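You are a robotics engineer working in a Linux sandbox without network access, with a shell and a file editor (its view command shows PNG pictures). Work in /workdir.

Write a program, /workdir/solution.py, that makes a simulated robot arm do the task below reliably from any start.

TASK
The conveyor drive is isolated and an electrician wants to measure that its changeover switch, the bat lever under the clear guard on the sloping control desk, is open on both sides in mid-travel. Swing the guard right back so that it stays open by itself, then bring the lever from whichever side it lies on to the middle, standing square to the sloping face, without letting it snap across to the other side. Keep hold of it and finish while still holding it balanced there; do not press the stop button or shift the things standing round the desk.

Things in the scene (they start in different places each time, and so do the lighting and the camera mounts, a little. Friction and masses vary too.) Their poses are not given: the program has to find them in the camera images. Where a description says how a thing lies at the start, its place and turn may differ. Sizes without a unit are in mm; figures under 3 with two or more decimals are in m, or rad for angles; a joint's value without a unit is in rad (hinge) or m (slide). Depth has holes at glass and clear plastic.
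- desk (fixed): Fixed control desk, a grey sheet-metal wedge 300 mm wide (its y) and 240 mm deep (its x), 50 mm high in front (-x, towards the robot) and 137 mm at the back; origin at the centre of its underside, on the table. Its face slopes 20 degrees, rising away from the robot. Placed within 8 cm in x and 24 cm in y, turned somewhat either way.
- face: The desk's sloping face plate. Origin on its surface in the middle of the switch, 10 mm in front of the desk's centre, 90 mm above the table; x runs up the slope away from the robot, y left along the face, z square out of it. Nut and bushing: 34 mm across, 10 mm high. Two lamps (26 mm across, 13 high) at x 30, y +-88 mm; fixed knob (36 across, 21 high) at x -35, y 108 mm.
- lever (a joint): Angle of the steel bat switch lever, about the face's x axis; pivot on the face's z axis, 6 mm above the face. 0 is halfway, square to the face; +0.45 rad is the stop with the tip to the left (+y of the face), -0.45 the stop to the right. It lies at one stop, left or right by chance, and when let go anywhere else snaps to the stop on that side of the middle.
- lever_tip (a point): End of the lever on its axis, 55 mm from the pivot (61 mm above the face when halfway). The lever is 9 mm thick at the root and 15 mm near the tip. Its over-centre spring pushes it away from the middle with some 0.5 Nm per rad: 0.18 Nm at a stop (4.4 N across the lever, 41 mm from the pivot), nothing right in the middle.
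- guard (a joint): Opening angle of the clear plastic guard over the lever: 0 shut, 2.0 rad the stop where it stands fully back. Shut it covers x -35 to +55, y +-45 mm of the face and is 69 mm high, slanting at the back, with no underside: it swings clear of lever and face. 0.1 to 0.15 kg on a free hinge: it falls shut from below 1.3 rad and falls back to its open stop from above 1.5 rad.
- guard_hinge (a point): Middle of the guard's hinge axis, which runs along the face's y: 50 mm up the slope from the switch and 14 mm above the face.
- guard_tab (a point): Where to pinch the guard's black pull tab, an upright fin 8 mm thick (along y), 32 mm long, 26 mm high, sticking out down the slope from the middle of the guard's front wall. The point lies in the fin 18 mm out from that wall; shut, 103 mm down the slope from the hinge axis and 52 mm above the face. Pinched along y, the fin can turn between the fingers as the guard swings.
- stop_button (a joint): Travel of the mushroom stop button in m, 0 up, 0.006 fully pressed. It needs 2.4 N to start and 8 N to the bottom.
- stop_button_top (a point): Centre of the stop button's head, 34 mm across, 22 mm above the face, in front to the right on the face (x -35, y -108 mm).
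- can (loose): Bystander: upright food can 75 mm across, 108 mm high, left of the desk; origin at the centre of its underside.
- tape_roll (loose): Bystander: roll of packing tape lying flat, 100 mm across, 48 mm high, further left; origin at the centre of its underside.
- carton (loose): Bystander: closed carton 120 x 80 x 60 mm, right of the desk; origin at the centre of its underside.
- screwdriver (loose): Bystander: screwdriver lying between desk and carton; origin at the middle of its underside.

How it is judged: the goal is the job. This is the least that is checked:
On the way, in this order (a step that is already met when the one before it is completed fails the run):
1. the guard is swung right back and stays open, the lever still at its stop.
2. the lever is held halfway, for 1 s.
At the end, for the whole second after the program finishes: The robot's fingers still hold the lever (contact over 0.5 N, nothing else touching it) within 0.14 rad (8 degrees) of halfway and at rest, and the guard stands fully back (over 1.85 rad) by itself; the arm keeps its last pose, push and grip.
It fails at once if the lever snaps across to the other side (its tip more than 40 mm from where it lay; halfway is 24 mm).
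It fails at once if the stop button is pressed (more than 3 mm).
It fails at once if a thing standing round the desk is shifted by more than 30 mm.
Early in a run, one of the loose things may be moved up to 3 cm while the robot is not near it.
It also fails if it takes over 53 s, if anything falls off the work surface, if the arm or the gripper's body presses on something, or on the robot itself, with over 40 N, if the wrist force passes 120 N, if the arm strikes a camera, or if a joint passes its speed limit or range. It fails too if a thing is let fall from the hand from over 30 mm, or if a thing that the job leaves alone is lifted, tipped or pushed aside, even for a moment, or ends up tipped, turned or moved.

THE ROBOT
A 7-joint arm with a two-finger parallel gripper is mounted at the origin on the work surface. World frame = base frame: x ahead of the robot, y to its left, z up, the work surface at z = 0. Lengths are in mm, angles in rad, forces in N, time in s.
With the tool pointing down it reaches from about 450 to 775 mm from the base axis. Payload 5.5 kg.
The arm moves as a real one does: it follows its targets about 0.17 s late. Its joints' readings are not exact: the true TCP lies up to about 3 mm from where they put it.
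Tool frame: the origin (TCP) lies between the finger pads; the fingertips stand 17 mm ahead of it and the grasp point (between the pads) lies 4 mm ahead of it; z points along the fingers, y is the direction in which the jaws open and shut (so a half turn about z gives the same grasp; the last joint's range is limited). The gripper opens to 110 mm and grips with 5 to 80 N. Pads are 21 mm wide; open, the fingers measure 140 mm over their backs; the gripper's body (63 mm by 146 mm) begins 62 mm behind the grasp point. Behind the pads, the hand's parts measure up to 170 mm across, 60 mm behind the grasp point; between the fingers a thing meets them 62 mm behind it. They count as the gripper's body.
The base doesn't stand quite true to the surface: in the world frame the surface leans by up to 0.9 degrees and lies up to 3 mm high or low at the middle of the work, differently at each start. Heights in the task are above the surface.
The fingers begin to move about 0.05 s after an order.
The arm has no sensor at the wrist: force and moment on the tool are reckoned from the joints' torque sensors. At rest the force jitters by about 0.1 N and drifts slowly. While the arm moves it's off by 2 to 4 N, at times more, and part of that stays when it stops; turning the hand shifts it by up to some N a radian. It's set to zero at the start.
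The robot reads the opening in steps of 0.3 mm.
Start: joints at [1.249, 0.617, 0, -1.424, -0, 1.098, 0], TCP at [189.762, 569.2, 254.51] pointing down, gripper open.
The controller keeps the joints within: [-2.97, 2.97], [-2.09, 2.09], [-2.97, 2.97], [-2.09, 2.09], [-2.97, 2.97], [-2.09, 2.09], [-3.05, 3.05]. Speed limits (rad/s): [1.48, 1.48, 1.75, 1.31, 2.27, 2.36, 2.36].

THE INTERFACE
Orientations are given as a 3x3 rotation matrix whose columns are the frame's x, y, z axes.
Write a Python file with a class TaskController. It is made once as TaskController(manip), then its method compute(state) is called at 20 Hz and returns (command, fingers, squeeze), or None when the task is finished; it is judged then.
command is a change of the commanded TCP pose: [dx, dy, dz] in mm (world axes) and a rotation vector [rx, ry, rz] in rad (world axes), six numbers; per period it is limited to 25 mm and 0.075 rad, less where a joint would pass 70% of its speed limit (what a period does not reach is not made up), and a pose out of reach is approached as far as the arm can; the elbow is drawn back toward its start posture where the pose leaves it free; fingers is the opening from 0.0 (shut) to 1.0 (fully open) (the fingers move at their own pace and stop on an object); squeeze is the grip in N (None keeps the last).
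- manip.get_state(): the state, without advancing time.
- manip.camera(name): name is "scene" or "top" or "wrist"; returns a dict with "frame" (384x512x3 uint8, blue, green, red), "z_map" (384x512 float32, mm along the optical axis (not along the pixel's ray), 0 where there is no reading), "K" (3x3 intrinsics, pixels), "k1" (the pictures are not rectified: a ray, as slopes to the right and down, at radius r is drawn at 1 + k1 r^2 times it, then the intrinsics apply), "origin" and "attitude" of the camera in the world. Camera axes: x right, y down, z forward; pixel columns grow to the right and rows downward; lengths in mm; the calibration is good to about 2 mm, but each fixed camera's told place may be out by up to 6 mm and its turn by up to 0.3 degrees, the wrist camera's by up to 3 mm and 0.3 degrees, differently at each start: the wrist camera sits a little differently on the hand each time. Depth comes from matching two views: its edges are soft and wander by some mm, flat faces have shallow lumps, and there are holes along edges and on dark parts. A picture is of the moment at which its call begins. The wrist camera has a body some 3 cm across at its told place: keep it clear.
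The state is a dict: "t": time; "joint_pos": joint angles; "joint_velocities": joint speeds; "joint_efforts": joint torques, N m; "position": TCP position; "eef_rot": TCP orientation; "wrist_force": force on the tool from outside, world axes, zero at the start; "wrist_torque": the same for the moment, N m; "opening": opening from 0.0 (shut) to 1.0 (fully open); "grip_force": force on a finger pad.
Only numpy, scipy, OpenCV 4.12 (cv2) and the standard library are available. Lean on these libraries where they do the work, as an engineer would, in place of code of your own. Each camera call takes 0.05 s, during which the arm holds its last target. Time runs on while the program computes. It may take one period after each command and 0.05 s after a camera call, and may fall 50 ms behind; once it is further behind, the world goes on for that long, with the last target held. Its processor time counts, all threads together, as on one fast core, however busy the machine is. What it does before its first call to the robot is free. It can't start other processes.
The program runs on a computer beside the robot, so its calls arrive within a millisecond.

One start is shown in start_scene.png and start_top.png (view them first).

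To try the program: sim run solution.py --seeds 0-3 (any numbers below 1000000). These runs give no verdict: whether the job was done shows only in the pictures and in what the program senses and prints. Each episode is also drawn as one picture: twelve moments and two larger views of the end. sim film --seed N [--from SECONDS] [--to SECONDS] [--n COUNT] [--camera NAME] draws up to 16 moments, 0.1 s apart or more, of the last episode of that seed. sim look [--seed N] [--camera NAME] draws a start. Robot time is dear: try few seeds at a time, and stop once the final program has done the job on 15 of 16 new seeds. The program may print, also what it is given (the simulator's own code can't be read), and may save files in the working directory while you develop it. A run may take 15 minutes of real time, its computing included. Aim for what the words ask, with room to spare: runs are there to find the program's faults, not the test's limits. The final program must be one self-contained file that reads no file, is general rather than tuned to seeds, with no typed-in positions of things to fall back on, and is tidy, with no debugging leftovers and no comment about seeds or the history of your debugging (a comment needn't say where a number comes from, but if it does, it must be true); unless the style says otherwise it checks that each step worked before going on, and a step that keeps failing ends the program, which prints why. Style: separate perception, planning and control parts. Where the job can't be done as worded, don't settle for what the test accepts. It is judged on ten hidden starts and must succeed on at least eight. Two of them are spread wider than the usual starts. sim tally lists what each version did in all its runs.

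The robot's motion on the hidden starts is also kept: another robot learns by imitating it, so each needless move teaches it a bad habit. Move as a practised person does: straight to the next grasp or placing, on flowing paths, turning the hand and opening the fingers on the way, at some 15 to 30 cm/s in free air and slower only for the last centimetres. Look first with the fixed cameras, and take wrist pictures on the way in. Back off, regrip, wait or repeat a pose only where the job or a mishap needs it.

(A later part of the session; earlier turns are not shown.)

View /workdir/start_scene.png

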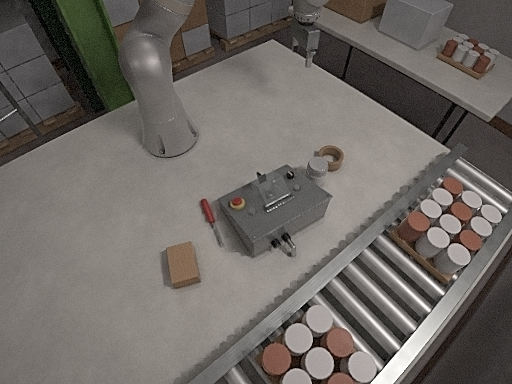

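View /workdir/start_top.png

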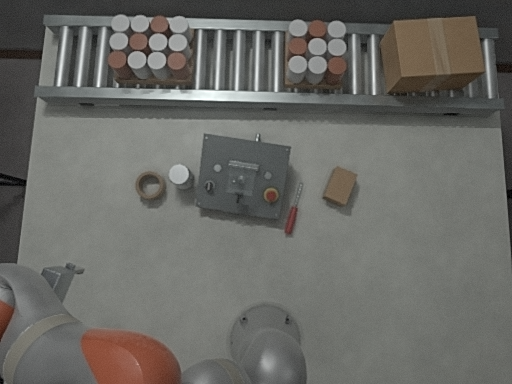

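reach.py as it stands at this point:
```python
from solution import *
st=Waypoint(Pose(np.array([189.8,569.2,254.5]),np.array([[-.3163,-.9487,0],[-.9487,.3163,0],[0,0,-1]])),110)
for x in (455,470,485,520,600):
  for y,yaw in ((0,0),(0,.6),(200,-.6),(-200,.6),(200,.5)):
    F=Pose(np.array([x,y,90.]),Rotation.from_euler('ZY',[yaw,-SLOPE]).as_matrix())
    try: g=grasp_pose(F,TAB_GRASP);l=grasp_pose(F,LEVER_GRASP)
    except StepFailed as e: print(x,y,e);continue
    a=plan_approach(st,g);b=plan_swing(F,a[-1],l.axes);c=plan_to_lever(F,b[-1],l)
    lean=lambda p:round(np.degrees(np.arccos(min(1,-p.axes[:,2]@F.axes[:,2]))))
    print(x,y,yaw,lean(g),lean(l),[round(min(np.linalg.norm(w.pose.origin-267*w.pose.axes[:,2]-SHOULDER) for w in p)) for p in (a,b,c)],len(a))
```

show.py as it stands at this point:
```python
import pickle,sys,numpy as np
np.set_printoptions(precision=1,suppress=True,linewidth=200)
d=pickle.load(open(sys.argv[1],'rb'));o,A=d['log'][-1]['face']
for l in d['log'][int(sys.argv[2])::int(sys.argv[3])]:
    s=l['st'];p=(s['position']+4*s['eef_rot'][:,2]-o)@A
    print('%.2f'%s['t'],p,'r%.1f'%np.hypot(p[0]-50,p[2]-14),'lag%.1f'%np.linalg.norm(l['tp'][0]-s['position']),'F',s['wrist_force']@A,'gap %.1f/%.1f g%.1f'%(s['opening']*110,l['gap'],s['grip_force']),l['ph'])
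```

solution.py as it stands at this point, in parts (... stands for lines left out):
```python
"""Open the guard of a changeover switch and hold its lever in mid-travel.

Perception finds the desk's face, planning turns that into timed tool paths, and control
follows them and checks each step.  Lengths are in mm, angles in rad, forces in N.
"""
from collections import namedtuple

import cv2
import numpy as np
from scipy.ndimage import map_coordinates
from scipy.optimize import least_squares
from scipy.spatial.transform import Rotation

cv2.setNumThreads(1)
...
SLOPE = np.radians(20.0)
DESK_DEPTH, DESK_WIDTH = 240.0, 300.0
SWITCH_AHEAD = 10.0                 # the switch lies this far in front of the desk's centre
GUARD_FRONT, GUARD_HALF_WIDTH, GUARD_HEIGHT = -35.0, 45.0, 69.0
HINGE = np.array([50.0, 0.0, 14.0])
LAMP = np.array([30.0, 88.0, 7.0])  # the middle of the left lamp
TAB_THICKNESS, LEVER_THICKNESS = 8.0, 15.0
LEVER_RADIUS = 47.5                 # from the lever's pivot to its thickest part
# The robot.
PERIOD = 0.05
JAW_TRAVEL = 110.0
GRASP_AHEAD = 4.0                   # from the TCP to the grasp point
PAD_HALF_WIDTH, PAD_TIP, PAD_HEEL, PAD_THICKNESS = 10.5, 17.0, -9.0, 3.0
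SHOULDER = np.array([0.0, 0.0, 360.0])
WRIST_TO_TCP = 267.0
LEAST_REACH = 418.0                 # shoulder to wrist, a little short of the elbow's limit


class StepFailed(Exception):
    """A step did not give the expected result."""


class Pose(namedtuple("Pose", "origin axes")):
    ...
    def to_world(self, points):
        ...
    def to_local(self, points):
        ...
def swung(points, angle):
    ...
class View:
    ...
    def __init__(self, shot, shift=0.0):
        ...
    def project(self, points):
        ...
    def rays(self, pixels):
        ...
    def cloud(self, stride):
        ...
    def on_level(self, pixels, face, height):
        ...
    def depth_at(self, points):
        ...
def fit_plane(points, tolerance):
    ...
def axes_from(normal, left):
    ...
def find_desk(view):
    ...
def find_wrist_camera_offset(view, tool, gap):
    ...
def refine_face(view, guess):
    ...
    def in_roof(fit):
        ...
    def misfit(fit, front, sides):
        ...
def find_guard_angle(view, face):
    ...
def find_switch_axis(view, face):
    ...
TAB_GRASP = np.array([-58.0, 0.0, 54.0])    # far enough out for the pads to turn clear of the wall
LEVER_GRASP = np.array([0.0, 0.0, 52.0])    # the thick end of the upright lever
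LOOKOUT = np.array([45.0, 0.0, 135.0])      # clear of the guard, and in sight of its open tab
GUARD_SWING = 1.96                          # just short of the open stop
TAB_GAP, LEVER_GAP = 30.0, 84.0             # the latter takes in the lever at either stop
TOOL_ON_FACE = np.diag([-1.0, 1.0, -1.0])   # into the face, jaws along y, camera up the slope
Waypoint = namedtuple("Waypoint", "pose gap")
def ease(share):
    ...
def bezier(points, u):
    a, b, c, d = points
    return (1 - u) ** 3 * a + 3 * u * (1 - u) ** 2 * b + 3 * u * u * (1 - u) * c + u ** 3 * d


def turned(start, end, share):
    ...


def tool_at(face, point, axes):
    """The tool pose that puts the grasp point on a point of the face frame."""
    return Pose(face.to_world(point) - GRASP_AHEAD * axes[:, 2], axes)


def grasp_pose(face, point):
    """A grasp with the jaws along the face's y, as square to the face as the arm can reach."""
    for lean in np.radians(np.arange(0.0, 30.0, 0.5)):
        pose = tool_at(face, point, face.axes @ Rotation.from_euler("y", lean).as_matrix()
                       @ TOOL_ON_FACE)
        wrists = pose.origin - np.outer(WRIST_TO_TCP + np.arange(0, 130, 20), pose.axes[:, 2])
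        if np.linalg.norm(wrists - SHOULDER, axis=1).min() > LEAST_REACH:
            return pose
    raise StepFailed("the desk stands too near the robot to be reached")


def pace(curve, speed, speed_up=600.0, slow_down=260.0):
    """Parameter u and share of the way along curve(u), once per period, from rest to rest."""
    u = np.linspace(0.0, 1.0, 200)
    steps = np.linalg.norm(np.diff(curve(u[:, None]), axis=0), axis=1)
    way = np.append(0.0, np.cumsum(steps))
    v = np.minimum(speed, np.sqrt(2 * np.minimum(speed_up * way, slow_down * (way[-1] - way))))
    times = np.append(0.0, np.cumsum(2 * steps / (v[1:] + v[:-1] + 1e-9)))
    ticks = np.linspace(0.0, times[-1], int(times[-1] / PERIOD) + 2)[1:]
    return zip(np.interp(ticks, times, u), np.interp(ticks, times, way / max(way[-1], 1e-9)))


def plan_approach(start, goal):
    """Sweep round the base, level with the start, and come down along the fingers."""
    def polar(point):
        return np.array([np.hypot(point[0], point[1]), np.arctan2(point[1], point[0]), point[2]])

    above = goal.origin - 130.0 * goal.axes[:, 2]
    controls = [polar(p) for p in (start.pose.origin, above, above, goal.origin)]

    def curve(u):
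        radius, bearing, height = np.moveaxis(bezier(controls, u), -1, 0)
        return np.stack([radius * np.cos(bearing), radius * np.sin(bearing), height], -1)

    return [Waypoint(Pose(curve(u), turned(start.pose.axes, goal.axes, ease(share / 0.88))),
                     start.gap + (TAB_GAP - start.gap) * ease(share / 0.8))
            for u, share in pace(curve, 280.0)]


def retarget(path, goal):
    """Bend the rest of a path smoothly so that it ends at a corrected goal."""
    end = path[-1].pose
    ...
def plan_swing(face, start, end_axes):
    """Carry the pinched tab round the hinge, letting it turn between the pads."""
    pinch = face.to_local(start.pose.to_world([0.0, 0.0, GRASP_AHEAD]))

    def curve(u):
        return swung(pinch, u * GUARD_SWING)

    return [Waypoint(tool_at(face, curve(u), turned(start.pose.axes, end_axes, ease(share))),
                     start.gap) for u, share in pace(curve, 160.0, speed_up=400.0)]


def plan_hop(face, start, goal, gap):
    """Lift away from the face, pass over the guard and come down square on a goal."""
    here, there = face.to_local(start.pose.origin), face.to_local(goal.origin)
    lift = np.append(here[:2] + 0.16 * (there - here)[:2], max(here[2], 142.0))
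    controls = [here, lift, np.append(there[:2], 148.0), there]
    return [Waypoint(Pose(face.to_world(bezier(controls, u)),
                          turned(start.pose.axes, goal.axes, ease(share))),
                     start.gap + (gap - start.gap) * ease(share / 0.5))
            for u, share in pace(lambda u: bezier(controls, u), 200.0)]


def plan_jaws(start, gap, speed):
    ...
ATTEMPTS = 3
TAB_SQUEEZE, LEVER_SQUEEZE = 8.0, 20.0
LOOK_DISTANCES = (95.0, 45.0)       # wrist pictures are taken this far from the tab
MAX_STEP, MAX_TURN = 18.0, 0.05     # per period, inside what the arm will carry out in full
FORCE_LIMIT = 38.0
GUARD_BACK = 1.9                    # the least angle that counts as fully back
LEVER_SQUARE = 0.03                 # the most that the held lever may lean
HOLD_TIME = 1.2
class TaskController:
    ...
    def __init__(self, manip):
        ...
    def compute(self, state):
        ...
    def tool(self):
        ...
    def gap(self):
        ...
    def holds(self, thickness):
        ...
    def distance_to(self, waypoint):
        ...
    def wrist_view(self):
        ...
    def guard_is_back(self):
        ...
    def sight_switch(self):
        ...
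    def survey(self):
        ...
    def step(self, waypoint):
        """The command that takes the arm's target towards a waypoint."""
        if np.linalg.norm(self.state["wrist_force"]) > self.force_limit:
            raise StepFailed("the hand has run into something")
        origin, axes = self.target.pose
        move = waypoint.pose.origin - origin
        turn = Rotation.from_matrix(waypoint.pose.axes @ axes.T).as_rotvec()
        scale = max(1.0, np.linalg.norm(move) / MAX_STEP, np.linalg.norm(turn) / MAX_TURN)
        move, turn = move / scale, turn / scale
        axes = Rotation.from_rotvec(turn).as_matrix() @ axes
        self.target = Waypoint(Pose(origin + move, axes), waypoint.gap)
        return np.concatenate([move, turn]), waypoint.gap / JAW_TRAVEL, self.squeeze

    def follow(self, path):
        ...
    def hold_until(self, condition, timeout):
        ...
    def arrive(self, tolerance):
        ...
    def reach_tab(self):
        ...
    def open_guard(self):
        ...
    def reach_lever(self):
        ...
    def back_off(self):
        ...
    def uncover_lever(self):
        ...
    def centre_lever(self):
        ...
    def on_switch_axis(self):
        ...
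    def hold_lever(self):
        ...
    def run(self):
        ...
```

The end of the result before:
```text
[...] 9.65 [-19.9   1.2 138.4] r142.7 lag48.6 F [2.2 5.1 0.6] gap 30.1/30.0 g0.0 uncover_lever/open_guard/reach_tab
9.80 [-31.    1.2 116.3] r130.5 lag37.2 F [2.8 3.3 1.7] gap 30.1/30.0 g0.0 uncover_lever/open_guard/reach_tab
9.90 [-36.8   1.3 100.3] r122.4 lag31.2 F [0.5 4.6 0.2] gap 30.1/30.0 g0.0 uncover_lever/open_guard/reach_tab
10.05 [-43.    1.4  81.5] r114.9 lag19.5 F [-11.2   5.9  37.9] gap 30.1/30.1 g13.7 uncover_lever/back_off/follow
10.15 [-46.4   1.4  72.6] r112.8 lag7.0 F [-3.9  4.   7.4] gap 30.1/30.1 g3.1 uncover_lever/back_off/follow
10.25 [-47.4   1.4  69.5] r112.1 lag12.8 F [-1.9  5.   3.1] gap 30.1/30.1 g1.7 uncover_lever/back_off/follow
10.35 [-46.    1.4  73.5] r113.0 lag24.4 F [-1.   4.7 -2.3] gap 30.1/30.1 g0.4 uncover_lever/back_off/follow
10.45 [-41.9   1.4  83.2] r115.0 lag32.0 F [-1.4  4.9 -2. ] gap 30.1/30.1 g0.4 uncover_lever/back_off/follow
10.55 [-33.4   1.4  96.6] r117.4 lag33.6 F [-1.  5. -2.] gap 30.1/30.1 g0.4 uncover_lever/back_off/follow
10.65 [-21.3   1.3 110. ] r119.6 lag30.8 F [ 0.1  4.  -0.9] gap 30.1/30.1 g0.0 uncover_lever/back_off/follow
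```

```bash
cd /workdir; cat > reach.py <<'E'
from solution import *
st=Waypoint(Pose(np.array([189.8,569.2,254.5]),np.array([[-.3163,-.9487,0],[-.9487,.3163,0],[0,0,-1]])),110)
def clear(F,path):
    P=np.array([w.pose.origin for w in path]+[path[-1].pose.origin]*8);A=np.array([w.pose.axes for w in path]+[path[-1].pose.axes]*8)
    for _ in range(2):
        for k in range(1,len(P)): P[k]=P[k-1]+.42*(P[k]-P[k-1]);A[k]=A[k-1]+.42*(A[k]-A[k-1])
    best=99
    pts=np.array([[x,y,z] for x in(-10.5,10.5) for y in (-30,-15,15,30) for z in np.arange(-40,17.1,3)])
    for k in range(len(P)-1):
      for f in (0,.25,.5,.75):
        q=F.to_local(pts@(A[k]*(1-f)+A[k+1]*f).T+P[k]*(1-f)+P[k+1]*f)
        d=np.maximum(np.abs(q-[10,0,34.5])-[45,45,34.5],0);best=min(best,np.linalg.norm(d,axis=1).min())
    return round(best,1)
for x in (460,475,490,520,600):
  for y,yaw in ((0,0),(0,.6),(0,-.6),(170,-.6),(-170,.6),(170,.6),(-170,-.6)):
    F=Pose(np.array([x,y,90.]),Rotation.from_euler('ZY',[yaw,-SLOPE]).as_matrix())
    g=grasp_pose(F,TAB_GRASP)
    a=plan_approach(st,g);b=plan_approach(Waypoint(grasp_pose(F,LOOKOUT),30),g)
    lean=lambda p:round(np.degrees(np.arccos(min(1,-p.axes[:,2]@F.axes[:,2]))))
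    print(x,y,yaw,lean(g),[round(min(np.linalg.norm(w.pose.origin-267*w.pose.axes[:,2]-SHOULDER) for w in p)) for p in (a,b)],len(a),clear(F,a),clear(F,b),clear(F,a[-1:]))
E
python3 reach.py > r0.txt
python3 - <<'E'
s=open('p_tail.py').read()
s=s.replace('''    a, b, c, d = points
    return (1 - u) ** 3 * a + 3 * u * (1 - u) ** 2 * b + 3 * u * u * (1 - u) * c + u ** 3 * d
''','''    n = len(points) - 1
    return sum(comb(n, k) * u ** k * (1 - u) ** (n - k) * point for k, point in enumerate(points))
''')
s=s.replace('''    """Sweep round the base, level with the start, and come down along the fingers."""''','''    """Sweep round the base and come down along the fingers, keeping off the guard's front."""''')
s=s.replace('''    above = goal.origin - 130.0 * goal.axes[:, 2]
    controls = [polar(p) for p in (start.pose.origin, above, above, goal.origin)]
''','''    above, near = goal.to_world([[4.0, 0.0, -140.0], [4.0, 0.0, -80.0]])
    controls = [polar(p) for p in (start.pose.origin, above, above, near, goal.origin)]
''')
s=s.replace('''    return [Waypoint(Pose(curve(u), turned(start.pose.axes, goal.axes, ease(share / 0.88))),
                     start.gap + (TAB_GAP - start.gap) * ease(share / 0.8))
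            for u, share in pace(curve, 280.0)]''','''    # The hand has finished turning and opening before the last, straight stretch.
    path = []
    for u, way, length in pace(curve, 280.0):
        share = ease(way / max(length - 65.0, 1.0))
        path.append(Waypoint(Pose(curve(u), turned(start.pose.axes, goal.axes, share)),
                             start.gap + (TAB_GAP - start.gap) * share))
    return path''')
s=s.replace('''    """Parameter u and share of the way along curve(u), once per period, from rest to rest."""''','''    """Run along curve(u) from rest to rest: (u, way gone, whole length) for each period."""''')
s=s.replace('''    return zip(np.interp(ticks, times, u), np.interp(ticks, times, way / max(way[-1], 1e-9)))''','''    return [(np.interp(t, times, u), np.interp(t, times, way), way[-1]) for t in ticks]''')
s=s.replace('''    return [Waypoint(tool_at(face, curve(u), turned(start.pose.axes, end_axes, ease(share))),
                     start.gap) for u, share in pace(curve, 160.0, speed_up=400.0)]''','''    return [Waypoint(tool_at(face, curve(u), turned(start.pose.axes, end_axes, ease(u))),
                     start.gap) for u, _, _ in pace(curve, 160.0, speed_up=400.0)]''')
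s=s.replace('''goal.axes, ease(share))),
                     start.gap + (gap - start.gap) * ease(share / 0.5))
            for u, share in''','''goal.axes, ease(way / length))),
                     start.gap + (gap - start.gap) * ease(2 * way / length))
            for u, way, length in''')
open('p_tail.py','w').write(s)
s=open('p_head.py').read()
s=s.replace("from collections import namedtuple\n","from collections import namedtuple\nfrom math import comb\n")
open('p_head.py','w').write(s)
E
cat p_head.py p_tail.py > solution.py; python3 reach.py > r1.txt; paste r0.txt r1.txt
```

```text
460 0 0 27 [419, 401] 69 2.7 2.7 3.5	460 0 0 27 [419, 414] 70 3.4 3.4 3.5
460 0 0.6 25 [419, 406] 72 2.5 3.4 4.2	460 0 0.6 25 [419, 415] 73 4.2 4.2 4.2
460 0 -0.6 25 [419, 406] 66 4.2 3.4 4.2	460 0 -0.6 25 [419, 415] 67 4.2 4.2 4.2
460 170 -0.6 1 [418, 418] 51 12.2 11.9 12.3	460 170 -0.6 1 [418, 418] 51 12.3 12.3 12.3
460 -170 0.6 1 [418, 418] 88 10.5 11.9 12.3	460 -170 0.6 1 [418, 418] 90 12.3 12.3 12.3
460 170 0.6 20 [419, 397] 59 5.1 5.4 6.3	460 170 0.6 20 [419, 410] 60 6.2 6.3 6.3
460 -170 -0.6 20 [419, 397] 80 6.2 5.4 6.3	460 -170 -0.6 20 [419, 410] 81 6.3 6.3 6.3
475 0 0 24 [420, 398] 69 4.0 3.9 4.6	475 0 0 24 [420, 410] 70 4.6 4.6 4.6
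475 0 0.6 20 [418, 404] 72 4.2 5.3 6.1	475 0 0.6 20 [418, 414] 74 6.1 6.1 6.1
475 0 -0.6 20 [418, 404] 66 6.0 5.3 6.1	475 0 -0.6 20 [418, 414] 66 6.1 6.1 6.1
475 170 -0.6 0 [428, 428] 51 12.5 12.2 12.5	475 170 -0.6 0 [428, 428] 52 12.5 12.5 12.5
475 -170 0.6 0 [428, 428] 88 10.8 12.2 12.5	475 -170 0.6 0 [428, 428] 90 12.5 12.5 12.5
475 170 0.6 17 [420, 402] 59 6.3 6.6 7.3	475 170 0.6 17 [420, 415] 60 7.3 7.3 7.3
475 -170 -0.6 17 [420, 402] 80 7.3 6.6 7.3	475 -170 -0.6 17 [420, 415] 80 7.3 7.3 7.3
490 0 0 20 [418, 395] 69 5.4 5.3 6.1	490 0 0 20 [418, 408] 70 6.1 6.1 6.1
490 0 0.6 16 [419, 410] 73 5.9 6.9 7.5	490 0 0.6 16 [419, 419] 74 7.5 7.5 7.5
490 0 -0.6 16 [419, 410] 66 7.5 6.9 7.5	490 0 -0.6 16 [419, 419] 66 7.5 7.5 7.5
490 170 -0.6 0 [440, 440] 52 12.5 12.2 12.5	490 170 -0.6 0 [440, 440] 52 12.5 12.5 12.5
490 -170 0.6 0 [440, 440] 88 10.8 12.2 12.5	490 -170 0.6 0 [440, 440] 90 12.5 12.5 12.5
490 170 0.6 14 [420, 406] 60 7.4 7.8 8.4	490 170 0.6 14 [419, 416] 61 8.4 8.4 8.4
490 -170 -0.6 14 [420, 406] 79 8.4 7.8 8.4	490 -170 -0.6 14 [419, 416] 80 8.4 8.4 8.4
520 0 0 14 [420, 403] 69 7.7 7.6 8.2	520 0 0 14 [419, 414] 70 8.2 8.2 8.2
520 0 0.6 8 [419, 416] 74 8.8 9.7 10.2	520 0 0.6 8 [418, 418] 75 10.2 10.2 10.2
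520 0 -0.6 8 [419, 416] 65 10.2 9.7 10.2	520 0 -0.6 8 [418, 418] 66 10.2 10.2 10.2
520 170 -0.6 0 [464, 464] 53 12.5 12.2 12.5	520 170 -0.6 0 [463, 463] 53 12.5 12.5 12.5
520 -170 0.6 0 [464, 464] 89 10.8 12.2 12.5	520 -170 0.6 0 [463, 463] 90 12.5 12.5 12.5
520 170 0.6 8 [419, 412] 60 9.5 9.9 10.4	520 170 0.6 8 [417, 415] 62 10.4 10.4 10.4
520 -170 -0.6 8 [420, 412] 79 10.3 9.9 10.4	520 -170 -0.6 8 [417, 415] 80 10.4 10.4 10.4
600 0 0 1 [425, 424] 71 12.0 11.8 12.3	600 0 0 1 [421, 420] 71 12.3 12.3 12.3
600 0 0.6 0 [463, 465] 76 11.4 12.2 12.5	600 0 0.6 0 [461, 462] 77 12.5 12.5 12.5
600 0 -0.6 0 [465, 465] 67 12.5 12.2 12.5	600 0 -0.6 0 [462, 462] 68 12.5 12.5 12.5
600 170 -0.6 0 [530, 530] 57 12.5 12.2 12.5	600 170 -0.6 0 [529, 529] 57 12.5 12.5 12.5
600 -170 0.6 0 [520, 530] 90 10.8 12.2 12.5	600 -170 0.6 0 [524, 529] 91 12.5 12.5 12.5
600 170 0.6 0 [455, 456] 63 11.9 12.1 12.5	600 170 0.6 0 [451, 452] 64 12.5 12.5 12.5
600 -170 -0.6 0 [457, 456] 80 12.5 12.1 12.5	600 -170 -0.6 0 [452, 452] 81 12.5 12.5 12.5
```

```bash
cd /workdir; python3 - <<'E'
s=open('p_tail.py').read()
s=s.replace('''def grasp_pose(''','''def within_reach(pose):
    """The pose, moved away from the shoulder if the elbow cannot fold far enough for it."""
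    arm = pose.origin - WRIST_TO_TCP * pose.axes[:, 2] - SHOULDER
    return Pose(pose.origin + arm * max(LEAST_REACH / np.linalg.norm(arm) - 1, 0.0), pose.axes)


def grasp_pose(''')
s=s.replace(".min() > LEAST_REACH:",".min() > LEAST_REACH + 3.0:")
s=s.replace("move = waypoint.pose.origin - origin","move = within_reach(waypoint.pose).origin - origin")
open('p_tail.py','w').write(s)
s=open('p_head.py').read()
s=s.replace("LEAST_REACH = 418.0","LEAST_REACH = 415.0")
open('p_head.py','w').write(s)
E
cat p_head.py p_tail.py > solution.py; n=$(wc -l < dbg.py); tail -n +$((n+1)) t_early.py > inj.txt; cat solution.py dbg_tail.py > dbg.py; cat dbg.py inj.txt > t_early.py; mv d/run* old/; sim run t_early.py --seeds 4; python3 show.py d/run_504*.pkl 90 3 | head -30
```

```bash
cd /workdir; cat solution.py
```

```text
seed 4: ran (15.55 s)
  peaks (forces smoothed over 0.04 s; joint_speed as a share of its limit): {'wrist_N': 13.2, 'joint_speed': 0.43}
  printed:
    Attempt 1 failed: the guard's tab slipped out of the fingers
    Guard back; lever held +0.006 rad from halfway (seen against the lamps).
    /workdir/d/run_504_10.pkl yaw -6.9 off [ 0.   1.6 -1. ] tcp [ 0.4  0.3 56. ] gap 14.1 q4min -2.072
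seed 4 drawn, picture: /workdir/pics/film_19_4.png
1 run
4.70 [-22.5   1.1 102.2] r114.2 lag32.8 F [-3.1 -0.4 -0.5] gap 7.8/0.0 g8.0 uncover_lever/open_guard
4.85 [ -2.9   1.3 115. ] r114.1 lag32.7 F [-2.2  5.3  0.8] gap 23.8/0.0 g0.7 uncover_lever/open_guard
5.00 [ 18.8   1.4 123.7] r114.0 lag18.4 F [-0.1  5.5 -1.1] gap 27.3/30.0 g0.2 uncover_lever/back_off/follow
5.15 [ 32.6   1.3 129. ] r116.3 lag13.0 F [ 0.4  5.6 -1.9] gap 29.8/30.0 g0.2 uncover_lever/back_off/follow
5.30 [ 39.    1.  135.5] r121.9 lag5.6 F [0.3 4.5 0.2] gap 30.1/30.0 g0.0 uncover_lever/back_off/follow
5.45 [ 43.5   1.1 136.6] r122.7 lag2.1 F [-0.6  5.2 -1. ] gap 30.1/30.0 g0.0 uncover_lever/back_off/arrive/hold_until
5.65 [ 44.8   1.2 135.2] r121.4 lag2.7 F [-0.5  4.8 -1.4] gap 30.1/30.0 g0.0 uncover_lever/open_guard/reach_tab
5.80 [ 43.3   1.3 136.4] r122.5 lag16.0 F [ 0.2  5.  -2.2] gap 30.1/30.0 g0.0 uncover_lever/open_guard/reach_tab
5.95 [ 34.9   1.5 143.2] r130.1 lag33.4 F [ 0.5  3.7 -2.1] gap 30.1/30.0 g0.0 uncover_lever/open_guard/reach_tab
6.10 [ 16.1   1.8 157. ] r147.0 lag40.6 F [ 1.5  4.3 -1.1] gap 30.1/30.0 g0.0 uncover_lever/open_guard/reach_tab
6.25 [-11.9   1.4 162.1] r160.5 lag39.4 F [0.6 4.8 4.4] gap 30.1/30.0 g0.0 uncover_lever/open_guard/reach_tab
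6.40 [-30.6   1.3 141.7] r151.0 lag46.7 F [1.  3.7 0.6] gap 30.1/30.0 g0.0 uncover_lever/open_guard/reach_tab
6.60 [-42.9   1.3 109.6] r133.3 lag32.0 F [1.9 4.3 0.5] gap 30.1/30.0 g0.0 uncover_lever/open_guard/reach_tab
6.80 [-50.9   1.5  81.8] r121.6 lag20.7 F [ 0.8  4.6 -0.3] gap 30.1/30.0 g0.0 uncover_lever/open_guard/reach_tab
6.95 [-54.5   1.5  67.7] r117.5 lag12.7 F [0.9 4.3 0.2] gap 30.1/30.0 g0.0 uncover_lever/open_guard/reach_tab
7.10 [-56.9   1.2  58.5] r115.8 lag4.6 F [1.  4.2 0.2] gap 30.1/30.0 g0.0 uncover_lever/open_guard/reach_tab/arrive/hold_until
7.25 [-57.8   1.1  54.9] r115.3 lag1.0 F [ 1.9  4.7 -0. ] gap 30.1/21.4 g0.0 uncover_lever/open_guard/follow
7.40 [-58.    1.1  54.2] r115.2 lag0.2 F [ 2.3  5.  -0. ] gap 19.4/8.6 g0.0 uncover_lever/open_guard/follow
7.55 [-58.    0.8  54. ] r115.2 lag0.8 F [ 2.9 -7.1  1.6] gap 7.8/0.0 g8.0 uncover_lever/open_guard
7.70 [-57.9   0.7  54.4] r115.2 lag7.3 F [ 2.  -3.7 -3.4] gap 7.8/0.0 g8.0 uncover_lever/open_guard
7.85 [-56.1   0.8  58.9] r115.2 lag18.5 F [ 1.  -1.9 -4.7] gap 7.8/0.0 g8.0 uncover_lever/open_guard
8.00 [-50.5   0.8  70.1] r115.1 lag28.8 F [-2.6  0.4 -3.2] gap 7.8/0.0 g8.0 uncover_lever/open_guard
8.15 [-39.    1.   86.3] r114.6 lag32.3 F [-3.6  0.7 -0.8] gap 7.8/0.0 g8.0 uncover_lever/open_guard
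8.30 [-22.6   1.  102.2] r114.2 lag32.8 F [-3.3  1.9  0.4] gap 7.8/0.0 g8.0 uncover_lever/open_guard
8.45 [ -3.    1.1 115. ] r114.1 lag32.8 F [-2.8  2.2 -1.9] gap 7.8/0.0 g8.0 uncover_lever/open_guard
8.60 [ 18.7   1.1 123.6] r114.0 lag32.7 F [-1.7  1.6 -2. ] gap 7.8/0.0 g8.0 uncover_lever/open_guard
8.75 [ 41.7   1.1 127.7] r114.0 lag32.7 F [-2.7  1.2 -2.4] gap 7.8/0.0 g8.0 uncover_lever/open_guard
8.90 [ 65.   1. 127.] r114.0 lag32.0 F [-0.8  1.8 -1.6] gap 7.8/0.0 g8.0 uncover_lever/open_guard
9.05 [ 87.2   1.  121.9] r114.1 lag27.0 F [-2.6 -0.  -2.8] gap 7.8/0.0 g8.0 uncover_lever/open_guard
9.20 [105.    0.9 114.2] r114.3 lag19.8 F [-3.1  1.1 -3.2] gap 7.8/0.0 g8.0 uncover_lever/open_guard
```

```text
"""Open the guard of a changeover switch and hold its lever in mid-travel.

Perception finds the desk's face, planning turns that into timed tool paths, and control
follows them and checks each step.  Lengths are in mm, angles in rad, forces in N.
"""
from collections import namedtuple
from math import comb

import cv2
import numpy as np
from scipy.ndimage import map_coordinates
from scipy.optimize import least_squares
from scipy.spatial.transform import Rotation

cv2.setNumThreads(1)

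# The desk.  Points are in the face frame: x up the slope, y to the left, z out of the face.
SLOPE = np.radians(20.0)
DESK_DEPTH, DESK_WIDTH = 240.0, 300.0
SWITCH_AHEAD = 10.0                 # the switch lies this far in front of the desk's centre
GUARD_FRONT, GUARD_HALF_WIDTH, GUARD_HEIGHT = -35.0, 45.0, 69.0
HINGE = np.array([50.0, 0.0, 14.0])
LAMP = np.array([30.0, 88.0, 7.0])  # the middle of the left lamp
TAB_THICKNESS, LEVER_THICKNESS = 8.0, 15.0
LEVER_RADIUS = 47.5                 # from the lever's pivot to its thickest part

# The robot.
PERIOD = 0.05
JAW_TRAVEL = 110.0
GRASP_AHEAD = 4.0                   # from the TCP to the grasp point
PAD_HALF_WIDTH, PAD_TIP, PAD_HEEL, PAD_THICKNESS = 10.5, 17.0, -9.0, 3.0
SHOULDER = np.array([0.0, 0.0, 360.0])
WRIST_TO_TCP = 267.0
LEAST_REACH = 415.0                 # shoulder to wrist, a little short of the elbow's limit


class StepFailed(Exception):
    """A step did not give the expected result."""


class Pose(namedtuple("Pose", "origin axes")):
    """A frame in the world: its origin and its axes as the columns of a matrix."""

    def to_world(self, points):
        return np.asarray(points) @ self.axes.T + self.origin

    def to_local(self, points):
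        return (np.asarray(points) - self.origin) @ self.axes


def swung(points, angle):
    """Where points of the shut guard lie, in the face frame, with the guard at an angle."""
    arm = points - HINGE
    return (HINGE + arm * [0, 1, 0] + np.cos(angle) * arm * [1, 0, 1]
            + np.sin(angle) * arm[..., ::-1] * [1, 0, -1])


# --------------------------------------------------------------------------- perception

class View:
    """One picture and its camera model; `shift` corrects the camera's told place."""

    def __init__(self, shot, shift=0.0):
        self.frame, self.depth = shot["frame"], shot["z_map"]
        self.pose = Pose(np.asarray(shot["origin"]) + shift, np.asarray(shot["attitude"]))
        self.focal, self.centre = np.diag(shot["K"])[:2], np.asarray(shot["K"])[:2, 2]
        self.k1 = shot["k1"]

    def project(self, points):
        local = self.pose.to_local(points)
        slopes = local[..., :2] / local[..., 2:]
        drawn = slopes * (1 + self.k1 * (slopes ** 2).sum(-1, keepdims=True))
        return drawn * self.focal + self.centre

    def rays(self, pixels):
        """World directions through (column, row) pixels, scaled to unit depth."""
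        slopes = drawn = (pixels - self.centre) / self.focal
        for _ in range(4):
            slopes = drawn / (1 + self.k1 * (slopes ** 2).sum(-1, keepdims=True))
        return np.concatenate([slopes, np.ones_like(slopes[..., :1])], -1) @ self.pose.axes.T

    def cloud(self, stride):
        """World points of every stride-th pixel, and which of them have a reading."""
        rows, cols = np.mgrid[:self.depth.shape[0]:stride, :self.depth.shape[1]:stride]
        depth = self.depth[rows, cols]
        return self.pose.origin + self.rays(np.dstack([cols, rows])) * depth[..., None], depth > 0

    def on_level(self, pixels, face, height):
        """Face-frame x, y at which the pixels' rays cross a level above the face."""
        eye, rays = face.to_local(self.pose.origin), self.rays(pixels) @ face.axes
        return eye[:2] + rays[:, :2] * (height - eye[2]) / rays[:, 2:]

    def depth_at(self, points):
        """Depth readings where world points are drawn; NaN outside the picture."""
        pixels = self.project(points)
        return map_coordinates(self.depth, pixels.T[::-1], order=0, cval=np.nan).T


def fit_plane(points, tolerance):
    """Robust plane through points: a point on it, its upward normal and the inliers."""
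    inliers = np.ones(len(points), bool)
    for band in tolerance * np.array([4.0, 2.0, 1.4, 1.0, 1.0]):
        if inliers.sum() < 50:
            raise StepFailed("no flat face in the depth picture")
        centre = points[inliers].mean(0)
        normal = np.linalg.eigh(np.cov(points[inliers].T))[1][:, 0]
        inliers = np.abs((points - centre) @ normal) < band
    return centre, normal * np.sign(normal[2]), inliers


def axes_from(normal, left):
    """Face axes from the face's normal and a rough direction of its y."""
    up_slope = np.cross(left, normal)
    up_slope /= np.linalg.norm(up_slope)
    return np.column_stack([up_slope, np.cross(normal, up_slope), normal])


def find_desk(view):
    """The face frame, to within a centimetre or so, from a fixed camera's depth."""
    points, valid = view.cloud(2)
    raised = valid & (points[..., 2] > 35) & (points[..., 2] < 150)
    # Keep only ground that slopes like the face, which parts it from its neighbours.
    smooth = cv2.blur(points * raised[..., None], (5, 5))
    smooth /= np.maximum(cv2.blur(raised.astype(float), (5, 5)), 1e-6)[..., None]
    normals = np.cross(np.gradient(smooth, axis=0), np.gradient(smooth, axis=1))
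    tilt = np.arctan2(np.hypot(normals[..., 0], normals[..., 1]), np.abs(normals[..., 2]))
    sloping = (raised & (np.abs(tilt - SLOPE) < 0.15)).astype(np.uint8)
    count, labels, stats, _ = cv2.connectedComponentsWithStats(sloping, connectivity=4)
    for label in 1 + np.argsort(-stats[1:count, cv2.CC_STAT_AREA])[:5]:
        try:
            centre, normal, _ = fit_plane(points[labels == label], 5.0)
        except StepFailed:
            continue
        near = cv2.dilate((labels == label).astype(np.uint8), np.ones((7, 7)))
        on_plane = near & raised & (np.abs((points - centre) @ normal) < 7)
        on_plane = cv2.morphologyEx(on_plane, cv2.MORPH_OPEN, np.ones((3, 3)))
        parts = cv2.connectedComponents(on_plane, connectivity=4)[1]
        shared = parts[(labels == label) & (parts > 0)]
        if abs(np.arccos(normal[2]) - SLOPE) > 0.08 or not len(shared):
            continue
        plate = points[parts == np.bincount(shared).argmax()]
        middle, size, turn = cv2.minAreaRect(plate[:, :2].astype(np.float32))
        if np.abs(np.sort(size) - [DESK_DEPTH, DESK_WIDTH]).max() > 40:
            continue
        centre, normal, _ = fit_plane(plate, 5.0)
        heading = np.arctan2(-normal[1], -normal[0])
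        heading += (np.radians(turn) - heading + np.pi / 4) % (np.pi / 2) - np.pi / 4
        axes = Rotation.from_euler("ZY", [heading, -SLOPE]).as_matrix()
        xy = middle - SWITCH_AHEAD * np.array([np.cos(heading), np.sin(heading)])
        return Pose(np.append(xy, centre[2] - (xy - centre[:2]) @ normal[:2] / normal[2]), axes)
    raise StepFailed("the desk's sloping face is not to be seen")


def find_wrist_camera_offset(view, tool, gap):
    """Error of the wrist camera's told place, in tool axes, from the dark pads' outlines."""
    share = np.linspace(0.15, 0.85, 12)[:, None]
    inner, outer = [], []
    for side in (-1, 1):
        near, far = side * gap / 2, side * (gap / 2 + PAD_THICKNESS)
        corners = np.array([[-PAD_HALF_WIDTH, far, PAD_TIP], [-PAD_HALF_WIDTH, near, PAD_TIP],
                            [PAD_HALF_WIDTH, near, PAD_TIP], [PAD_HALF_WIDTH, near, PAD_HEEL],
                            [PAD_HALF_WIDTH, far, PAD_HEEL]])
        drawn = view.project(tool.to_world(corners))
        for k in range(len(corners) - 1):
            along = drawn[k + 1] - drawn[k]
            across = np.array([along[1], -along[0]]) / np.linalg.norm(along)
            across *= np.sign(across @ (drawn[k] - drawn.mean(0)))
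            inner.append(corners[k] + share * (corners[k + 1] - corners[k]))
            outer.append(np.tile(across, (len(share), 1)))
    outline, outward = np.vstack(inner), np.vstack(outer)
    grey = cv2.GaussianBlur(view.frame.astype(np.float32).mean(2), (0, 0), 0.7)
    grey /= cv2.blur(grey, (15, 15)) + 1
    offset = np.zeros(3)
    for step, half in ((1.0, 4), (0.4, 2), (0.12, 2)):
        grid = offset + step * np.mgrid[(slice(-half, half + 1),) * 3].reshape(3, -1).T
        pixels = view.project(tool.to_world(outline - grid[:, None]))
        light, dark = (map_coordinates(grey, (pixels + s * outward).T[::-1], order=1)
                       for s in (1, -1))
        contrast = (light - dark).mean(0)
        offset = grid[contrast.argmax()]
    if contrast.max() < 0.12:
        raise StepFailed("the finger pads do not stand out in the wrist picture")
    return offset


def refine_face(view, guess):
    """The face frame from a wrist picture of the shut guard.

    Depth gives the plane of the face.  The clear guard leaves a hole in the depth, whose
    outline follows the front and side edges of its roof.
    """
    points, valid = view.cloud(4)
    x, y, z = np.moveaxis(guess.to_local(points), -1, 0)
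    plate = valid & (np.abs(x - 5) < 105) & (np.abs(y) < 130) & (np.abs(z) < 18)
    centre, normal, _ = fit_plane(points[plate], 1.5)
    face = Pose(guess.origin - normal * ((guess.origin - centre) @ normal),
                axes_from(normal, guess.axes[:, 1]))

    holes = cv2.morphologyEx((view.depth == 0).astype(np.uint8), cv2.MORPH_OPEN, np.ones((5, 5)))
    roof = tuple(view.project(face.to_world([-10.0, 0.0, GUARD_HEIGHT])))
    outlines = [c for c in cv2.findContours(holes, cv2.RETR_EXTERNAL, cv2.CHAIN_APPROX_NONE)[0]
                if cv2.pointPolygonTest(c, roof, False) > 0]
    if not outlines:
        raise StepFailed("the shut guard is not in the wrist picture")
    pixels = outlines[0][:, 0].astype(float)
    pixels = pixels[((pixels > 2) & (pixels < np.array(holes.shape[::-1]) - 3)).all(1)]
    rim = view.on_level(pixels, face, GUARD_HEIGHT)

    def in_roof(fit):
        cos, sin = np.cos(fit[2]), np.sin(fit[2])
        return ((rim - fit[:2]) @ np.array([[cos, -sin], [sin, cos]])).T

    def misfit(fit, front, sides):
        x, y = in_roof(fit)
        return np.concatenate([x[front] - GUARD_FRONT, np.abs(y[sides]) - GUARD_HALF_WIDTH])

    fit = np.zeros(3)
    for band in (20.0, 8.0, 3.0):
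        x, y = in_roof(fit)
        front = (np.abs(x - GUARD_FRONT) < band) & (np.abs(y) < GUARD_HALF_WIDTH - band)
        sides = (np.abs(np.abs(y) - GUARD_HALF_WIDTH) < band) & (x > GUARD_FRONT + band) & (x < 5)
        if min(front.sum(), (sides & (y > 0)).sum(), (sides & (y < 0)).sum()) < 10:
            raise StepFailed("too little of the guard's outline is in the wrist picture")
        result = least_squares(misfit, fit, loss="soft_l1", f_scale=0.5, args=(front, sides))
        fit = result.x
    if np.median(np.abs(result.fun)) > 1.2:
        raise StepFailed("the outline in the wrist picture does not fit the guard")
    return Pose(face.to_world([fit[0], fit[1], 0.0]),
                face.axes @ Rotation.from_euler("z", fit[2]).as_matrix())


def find_guard_angle(view, face):
    """The angle of the opened guard, from the depth of its tab's foot; None if not seen."""
    y, z = np.meshgrid([-11.0, -8.0, 8.0, 11.0], np.arange(40.0, 62.0, 3.0))
    foot = np.column_stack([np.full(y.size, GUARD_FRONT - 1.0), y.ravel(), z.ravel()])
    angles = np.arange(1.5, 2.2, 0.01)
    points = face.to_world(swung(foot, angles[:, None, None]))
    misfit = np.abs(view.depth_at(points) - view.pose.to_local(points)[..., 2])
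    score = np.minimum(np.nan_to_num(misfit, nan=np.inf), 5.0).mean(1)
    return angles[score.argmin()] if score.min() < 4.0 else None


def find_switch_axis(view, face):
    """Face-frame y of the switch, midway between the lamps' depth holes; None if not seen."""
    x, y = np.mgrid[-18:0:0.5, -20:20.1:0.25]
    middles = []
    for side in (-1, 1):
        window = np.stack([x, y, np.zeros_like(x)], -1) + LAMP * [1, side, 1]
        hole = (view.depth_at(face.to_world(window)) == 0).astype(np.uint8)
        hole = cv2.morphologyEx(hole, cv2.MORPH_OPEN, np.ones((5, 9))) > 0
        if not 0.2 < hole.mean() < 0.7:
            return None
        middles.append(y[hole].mean())
    return np.mean(middles)


# ----------------------------------------------------------------------------- planning

TAB_GRASP = np.array([-58.0, 0.0, 54.0])    # far enough out for the pads to turn clear of the wall
LEVER_GRASP = np.array([0.0, 0.0, 52.0])    # the thick end of the upright lever
LOOKOUT = np.array([45.0, 0.0, 135.0])      # clear of the guard, and in sight of its open tab
GUARD_SWING = 1.96                          # just short of the open stop
TAB_GAP, LEVER_GAP = 30.0, 84.0             # the latter takes in the lever at either stop
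TOOL_ON_FACE = np.diag([-1.0, 1.0, -1.0])   # into the face, jaws along y, camera up the slope

Waypoint = namedtuple("Waypoint", "pose gap")


def ease(share):
    share = np.clip(share, 0.0, 1.0)
    return share * share * (3 - 2 * share)


def bezier(points, u):
    n = len(points) - 1
    return sum(comb(n, k) * u ** k * (1 - u) ** (n - k) * point for k, point in enumerate(points))


def turned(start, end, share):
    """The axes a share of the way from one orientation to another."""
    turn = Rotation.from_matrix(end @ start.T).as_rotvec()
    return Rotation.from_rotvec(share * turn).as_matrix() @ start


def tool_at(face, point, axes):
    """The tool pose that puts the grasp point on a point of the face frame."""
    return Pose(face.to_world(point) - GRASP_AHEAD * axes[:, 2], axes)


def within_reach(pose):
    """The pose, moved away from the shoulder if the elbow cannot fold far enough for it."""
    arm = pose.origin - WRIST_TO_TCP * pose.axes[:, 2] - SHOULDER
    return Pose(pose.origin + arm * max(LEAST_REACH / np.linalg.norm(arm) - 1, 0.0), pose.axes)


def grasp_pose(face, point):
    """A grasp with the jaws along the face's y, as square to the face as the arm can reach."""
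    for lean in np.radians(np.arange(0.0, 30.0, 0.5)):
        pose = tool_at(face, point, face.axes @ Rotation.from_euler("y", lean).as_matrix()
                       @ TOOL_ON_FACE)
        wrists = pose.origin - np.outer(WRIST_TO_TCP + np.arange(0, 130, 20), pose.axes[:, 2])
        if np.linalg.norm(wrists - SHOULDER, axis=1).min() > LEAST_REACH + 3.0:
            return pose
    raise StepFailed("the desk stands too near the robot to be reached")


def pace(curve, speed, speed_up=600.0, slow_down=260.0):
    """Run along curve(u) from rest to rest: (u, way gone, whole length) for each period."""
    u = np.linspace(0.0, 1.0, 200)
    steps = np.linalg.norm(np.diff(curve(u[:, None]), axis=0), axis=1)
    way = np.append(0.0, np.cumsum(steps))
    v = np.minimum(speed, np.sqrt(2 * np.minimum(speed_up * way, slow_down * (way[-1] - way))))
    times = np.append(0.0, np.cumsum(2 * steps / (v[1:] + v[:-1] + 1e-9)))
    ticks = np.linspace(0.0, times[-1], int(times[-1] / PERIOD) + 2)[1:]
    return [(np.interp(t, times, u), np.interp(t, times, way), way[-1]) for t in ticks]


def plan_approach(start, goal):
    """Sweep round the base and come down along the fingers, keeping off the guard's front."""
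    def polar(point):
        return np.array([np.hypot(point[0], point[1]), np.arctan2(point[1], point[0]), point[2]])

    above, near = goal.to_world([[4.0, 0.0, -140.0], [4.0, 0.0, -80.0]])
    controls = [polar(p) for p in (start.pose.origin, above, above, near, goal.origin)]

    def curve(u):
        radius, bearing, height = np.moveaxis(bezier(controls, u), -1, 0)
        return np.stack([radius * np.cos(bearing), radius * np.sin(bearing), height], -1)

    # The hand has finished turning and opening before the last, straight stretch.
    path = []
    for u, way, length in pace(curve, 280.0):
        share = ease(way / max(length - 65.0, 1.0))
        path.append(Waypoint(Pose(curve(u), turned(start.pose.axes, goal.axes, share)),
                             start.gap + (TAB_GAP - start.gap) * share))
    return path


def retarget(path, goal):
    """Bend the rest of a path smoothly so that it ends at a corrected goal."""
    end = path[-1].pose
    bent = []
    for k, (pose, gap) in enumerate(path):
        share = ease((k + 1) / max(0.6 * len(path), 1))
        axes = turned(np.eye(3), goal.axes @ end.axes.T, share) @ pose.axes
        bent.append(Waypoint(Pose(pose.origin + share * (goal.origin - end.origin), axes), gap))
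    return bent


def plan_swing(face, start, end_axes):
    """Carry the pinched tab round the hinge, letting it turn between the pads."""
    pinch = face.to_local(start.pose.to_world([0.0, 0.0, GRASP_AHEAD]))

    def curve(u):
        return swung(pinch, u * GUARD_SWING)

    return [Waypoint(tool_at(face, curve(u), turned(start.pose.axes, end_axes, ease(u))),
                     start.gap) for u, _, _ in pace(curve, 160.0, speed_up=400.0)]


def plan_hop(face, start, goal, gap):
    """Lift away from the face, pass over the guard and come down square on a goal."""
    here, there = face.to_local(start.pose.origin), face.to_local(goal.origin)
    lift = np.append(here[:2] + 0.16 * (there - here)[:2], max(here[2], 142.0))
    controls = [here, lift, np.append(there[:2], 148.0), there]
    return [Waypoint(Pose(face.to_world(bezier(controls, u)),
                          turned(start.pose.axes, goal.axes, ease(way / length))),
                     start.gap + (gap - start.gap) * ease(2 * way / length))
            for u, way, length in pace(lambda u: bezier(controls, u), 200.0)]


def plan_jaws(start, gap, speed):
    """Bring the jaws to a gap at a set speed, with the hand still."""
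    count = int(abs(gap - start.gap) / (speed * PERIOD)) + 2
    return [Waypoint(start.pose, g) for g in np.linspace(start.gap, gap, count)[1:]]


# ------------------------------------------------------------------------------ control

ATTEMPTS = 3
TAB_SQUEEZE, LEVER_SQUEEZE = 8.0, 20.0
LOOK_DISTANCES = (95.0, 45.0)       # wrist pictures are taken this far from the tab
MAX_STEP, MAX_TURN = 18.0, 0.05     # per period, inside what the arm will carry out in full
FORCE_LIMIT = 38.0
GUARD_BACK = 1.9                    # the least angle that counts as fully back
LEVER_SQUARE = 0.03                 # the most that the held lever may lean
HOLD_TIME = 1.2


class TaskController:
    """Runs the job as a generator that yields one command per period."""

    def __init__(self, manip):
        self.manip = manip
        self.state = None
        self.target = None
        self.squeeze = TAB_SQUEEZE
        self.force_limit = FORCE_LIMIT
        self.face = None
        self.camera_offset = np.zeros(3)
        self.job = self.run()

    def compute(self, state):
        self.state = state
        try:
            return next(self.job, None)
        except StepFailed as failure:
            print(f"Stopped at {state['t']:.1f} s: {failure}")
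            return None

    # Sensing

    @property
    def tool(self):
        return Pose(np.asarray(self.state["position"]), np.asarray(self.state["eef_rot"]))

    @property
    def gap(self):
        return self.state["opening"] * JAW_TRAVEL

    def holds(self, thickness):
        return abs(self.gap - thickness) < 3.0 and self.state["grip_force"] > 2.0

    def distance_to(self, waypoint):
        return np.linalg.norm(self.tool.origin - waypoint.pose.origin)

    def wrist_view(self):
        return View(self.manip.camera("wrist"), self.tool.axes @ self.camera_offset)

    def guard_is_back(self):
        return (find_guard_angle(self.wrist_view(), self.face) or 0.0) > GUARD_BACK

    def sight_switch(self):
        """Shift the face frame sideways onto the switch as seen now; returns whether seen."""
        y = find_switch_axis(self.wrist_view(), self.face)
        if y is not None:
            self.face = self.face._replace(origin=self.face.to_world([0.0, y, 0.0]))
        return y is not None

    def survey(self):
        """Find the desk with a fixed camera and the wrist camera's place on the hand."""
        try:
            self.face = find_desk(View(self.manip.camera("top")))
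        except StepFailed:
            self.face = find_desk(View(self.manip.camera("scene")))
        try:
            self.camera_offset = find_wrist_camera_offset(self.wrist_view(), self.tool, self.gap)
        except StepFailed as failure:
            print(f"Using the wrist camera's told place: {failure}")

    # Moving

    def step(self, waypoint):
        """The command that takes the arm's target towards a waypoint."""
        if np.linalg.norm(self.state["wrist_force"]) > self.force_limit:
            raise StepFailed("the hand has run into something")
        origin, axes = self.target.pose
        move = within_reach(waypoint.pose).origin - origin
        turn = Rotation.from_matrix(waypoint.pose.axes @ axes.T).as_rotvec()
        scale = max(1.0, np.linalg.norm(move) / MAX_STEP, np.linalg.norm(turn) / MAX_TURN)
        move, turn = move / scale, turn / scale
        axes = Rotation.from_rotvec(turn).as_matrix() @ axes
        self.target = Waypoint(Pose(origin + move, axes), waypoint.gap)
        return np.concatenate([move, turn]), waypoint.gap / JAW_TRAVEL, self.squeeze

    def follow(self, path):
        for waypoint in path:
            yield self.step(waypoint)

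    def hold_until(self, condition, timeout):
        """Keep the target until a condition is met; returns whether it was."""
        deadline = self.state["t"] + timeout
        while not condition() and self.state["t"] < deadline:
            yield self.step(self.target)
        return condition()

    def arrive(self, tolerance):
        """Let the arm catch up with its target, making up any motion that it dropped."""
        goal = self.target
        for _ in range(ATTEMPTS):
            if (yield from self.hold_until(lambda: self.distance_to(goal) < tolerance, 0.6)):
                return
            self.target = Waypoint(self.tool, goal.gap)
            yield self.step(goal)
        raise StepFailed("the arm does not reach its target")

    # The steps of the job

    def reach_tab(self):
        """Come down astride the tab, correcting the path from wrist pictures on the way."""
        path = plan_approach(self.target, grasp_pose(self.face, TAB_GRASP))
        looks, seen = list(LOOK_DISTANCES), False
        while path:
            if looks and self.distance_to(path[-1]) < looks[0]:
                looks.pop(0)
                try:
                    self.face = refine_face(self.wrist_view(), self.face)
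                    seen = True
                except StepFailed:
                    if not looks and not seen:
                        raise
                # The picture takes a period, so one waypoint is passed over.
                path = retarget(path[1:] or path, grasp_pose(self.face, TAB_GRASP))
            yield self.step(path.pop(0))
        yield from self.arrive(2.0)

    def open_guard(self):
        """Pinch the tab, swing the guard right back and let go."""
        yield from self.reach_tab()
        yield from self.follow(plan_jaws(self.target, 0.0, 90.0))
        if not (yield from self.hold_until(lambda: self.holds(TAB_THICKNESS), 1.0)):
            raise StepFailed("the fingers did not catch the guard's tab")
        lever_axes = grasp_pose(self.face, LEVER_GRASP).axes
        for waypoint in plan_swing(self.face, self.target, lever_axes):
            if self.gap < TAB_THICKNESS / 2:
                raise StepFailed("the guard's tab slipped out of the fingers")
            yield self.step(waypoint)
        yield from self.hold_until(lambda: self.distance_to(self.target) < 2.0, 0.5)
        self.target = self.target._replace(gap=2.5 * TAB_THICKNESS)
        if not (yield from self.hold_until(lambda: self.gap > TAB_THICKNESS + 4, 1.0)):
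            raise StepFailed("the fingers did not let go of the tab")

    def reach_lever(self):
        """Come down astride the lever, checking on the way that the guard has stayed back."""
        path = plan_hop(self.face, self.target, grasp_pose(self.face, LEVER_GRASP), LEVER_GAP)
        checked = False
        while path:
            if not checked and self.face.to_local(self.tool.origin)[0] < LOOKOUT[0] + 10:
                if not self.guard_is_back():
                    raise StepFailed("the guard did not stay fully back")
                checked, path = True, path[1:] or path
            yield self.step(path.pop(0))
        yield from self.arrive(2.0)

    def back_off(self):
        """After a mishap, let go and rise to where the guard can be seen."""
        self.force_limit = np.inf
        self.target = self.target._replace(gap=max(self.gap, TAB_GAP))
        yield from self.hold_until(lambda: self.gap > TAB_GAP - 5, 0.5)
        lookout = grasp_pose(self.face, LOOKOUT)
        yield from self.follow(plan_hop(self.face, self.target, lookout, self.target.gap))
        self.force_limit = FORCE_LIMIT
        yield from self.arrive(1.0)

    def uncover_lever(self):
        """Get the guard back and the open jaws astride the lever, retrying after a mishap."""
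        for attempt in range(ATTEMPTS):
            try:
                if attempt == 0 or not self.guard_is_back():
                    yield from self.open_guard()
                return (yield from self.reach_lever())
            except StepFailed as failure:
                print(f"Attempt {attempt + 1} failed: {failure}")
                yield from self.back_off()
        raise StepFailed(f"the lever was not reached in {ATTEMPTS} attempts")

    def centre_lever(self):
        """Close the jaws about the switch's axis.

        One pad brings the lever up while the other comes to meet it in the middle, so it
        cannot snap across.
        """
        self.squeeze = LEVER_SQUEEZE
        self.sight_switch()
        closing = plan_jaws(self.target, 0.0, 55.0)
        yield from self.follow(retarget(closing, self.on_switch_axis()))
        if not (yield from self.hold_until(lambda: self.holds(LEVER_THICKNESS), 1.5)):
            raise StepFailed(f"the jaws, {self.gap:.0f} mm apart, do not hold the lever")

    def on_switch_axis(self):
        return tool_at(self.face, LEVER_GRASP, self.target.pose.axes)

    def hold_lever(self):
        """Check that the lever stands square, trimming it if not, and keep it there."""
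        for _ in range(ATTEMPTS):
            seen = self.sight_switch()
            lean = self.face.to_local(self.tool.origin)[1] / LEVER_RADIUS
            if abs(lean) < LEVER_SQUARE:
                break
            yield from self.follow(retarget([self.target] * 12, self.on_switch_axis()))
        else:
            raise StepFailed(f"the held lever keeps leaning, last by {lean:+.3f} rad")
        if (yield from self.hold_until(lambda: not self.holds(LEVER_THICKNESS), HOLD_TIME)):
            raise StepFailed("the lever slipped out of the fingers")
        basis = "seen against the lamps" if seen else "by the arm's pose, lamps not seen"
        print(f"Guard back; lever held {lean:+.3f} rad from halfway ({basis}).")

    def run(self):
        self.target = Waypoint(self.tool, self.gap)
        self.survey()
        yield from self.uncover_lever()
        yield from self.centre_lever()
        yield from self.hold_lever()
```

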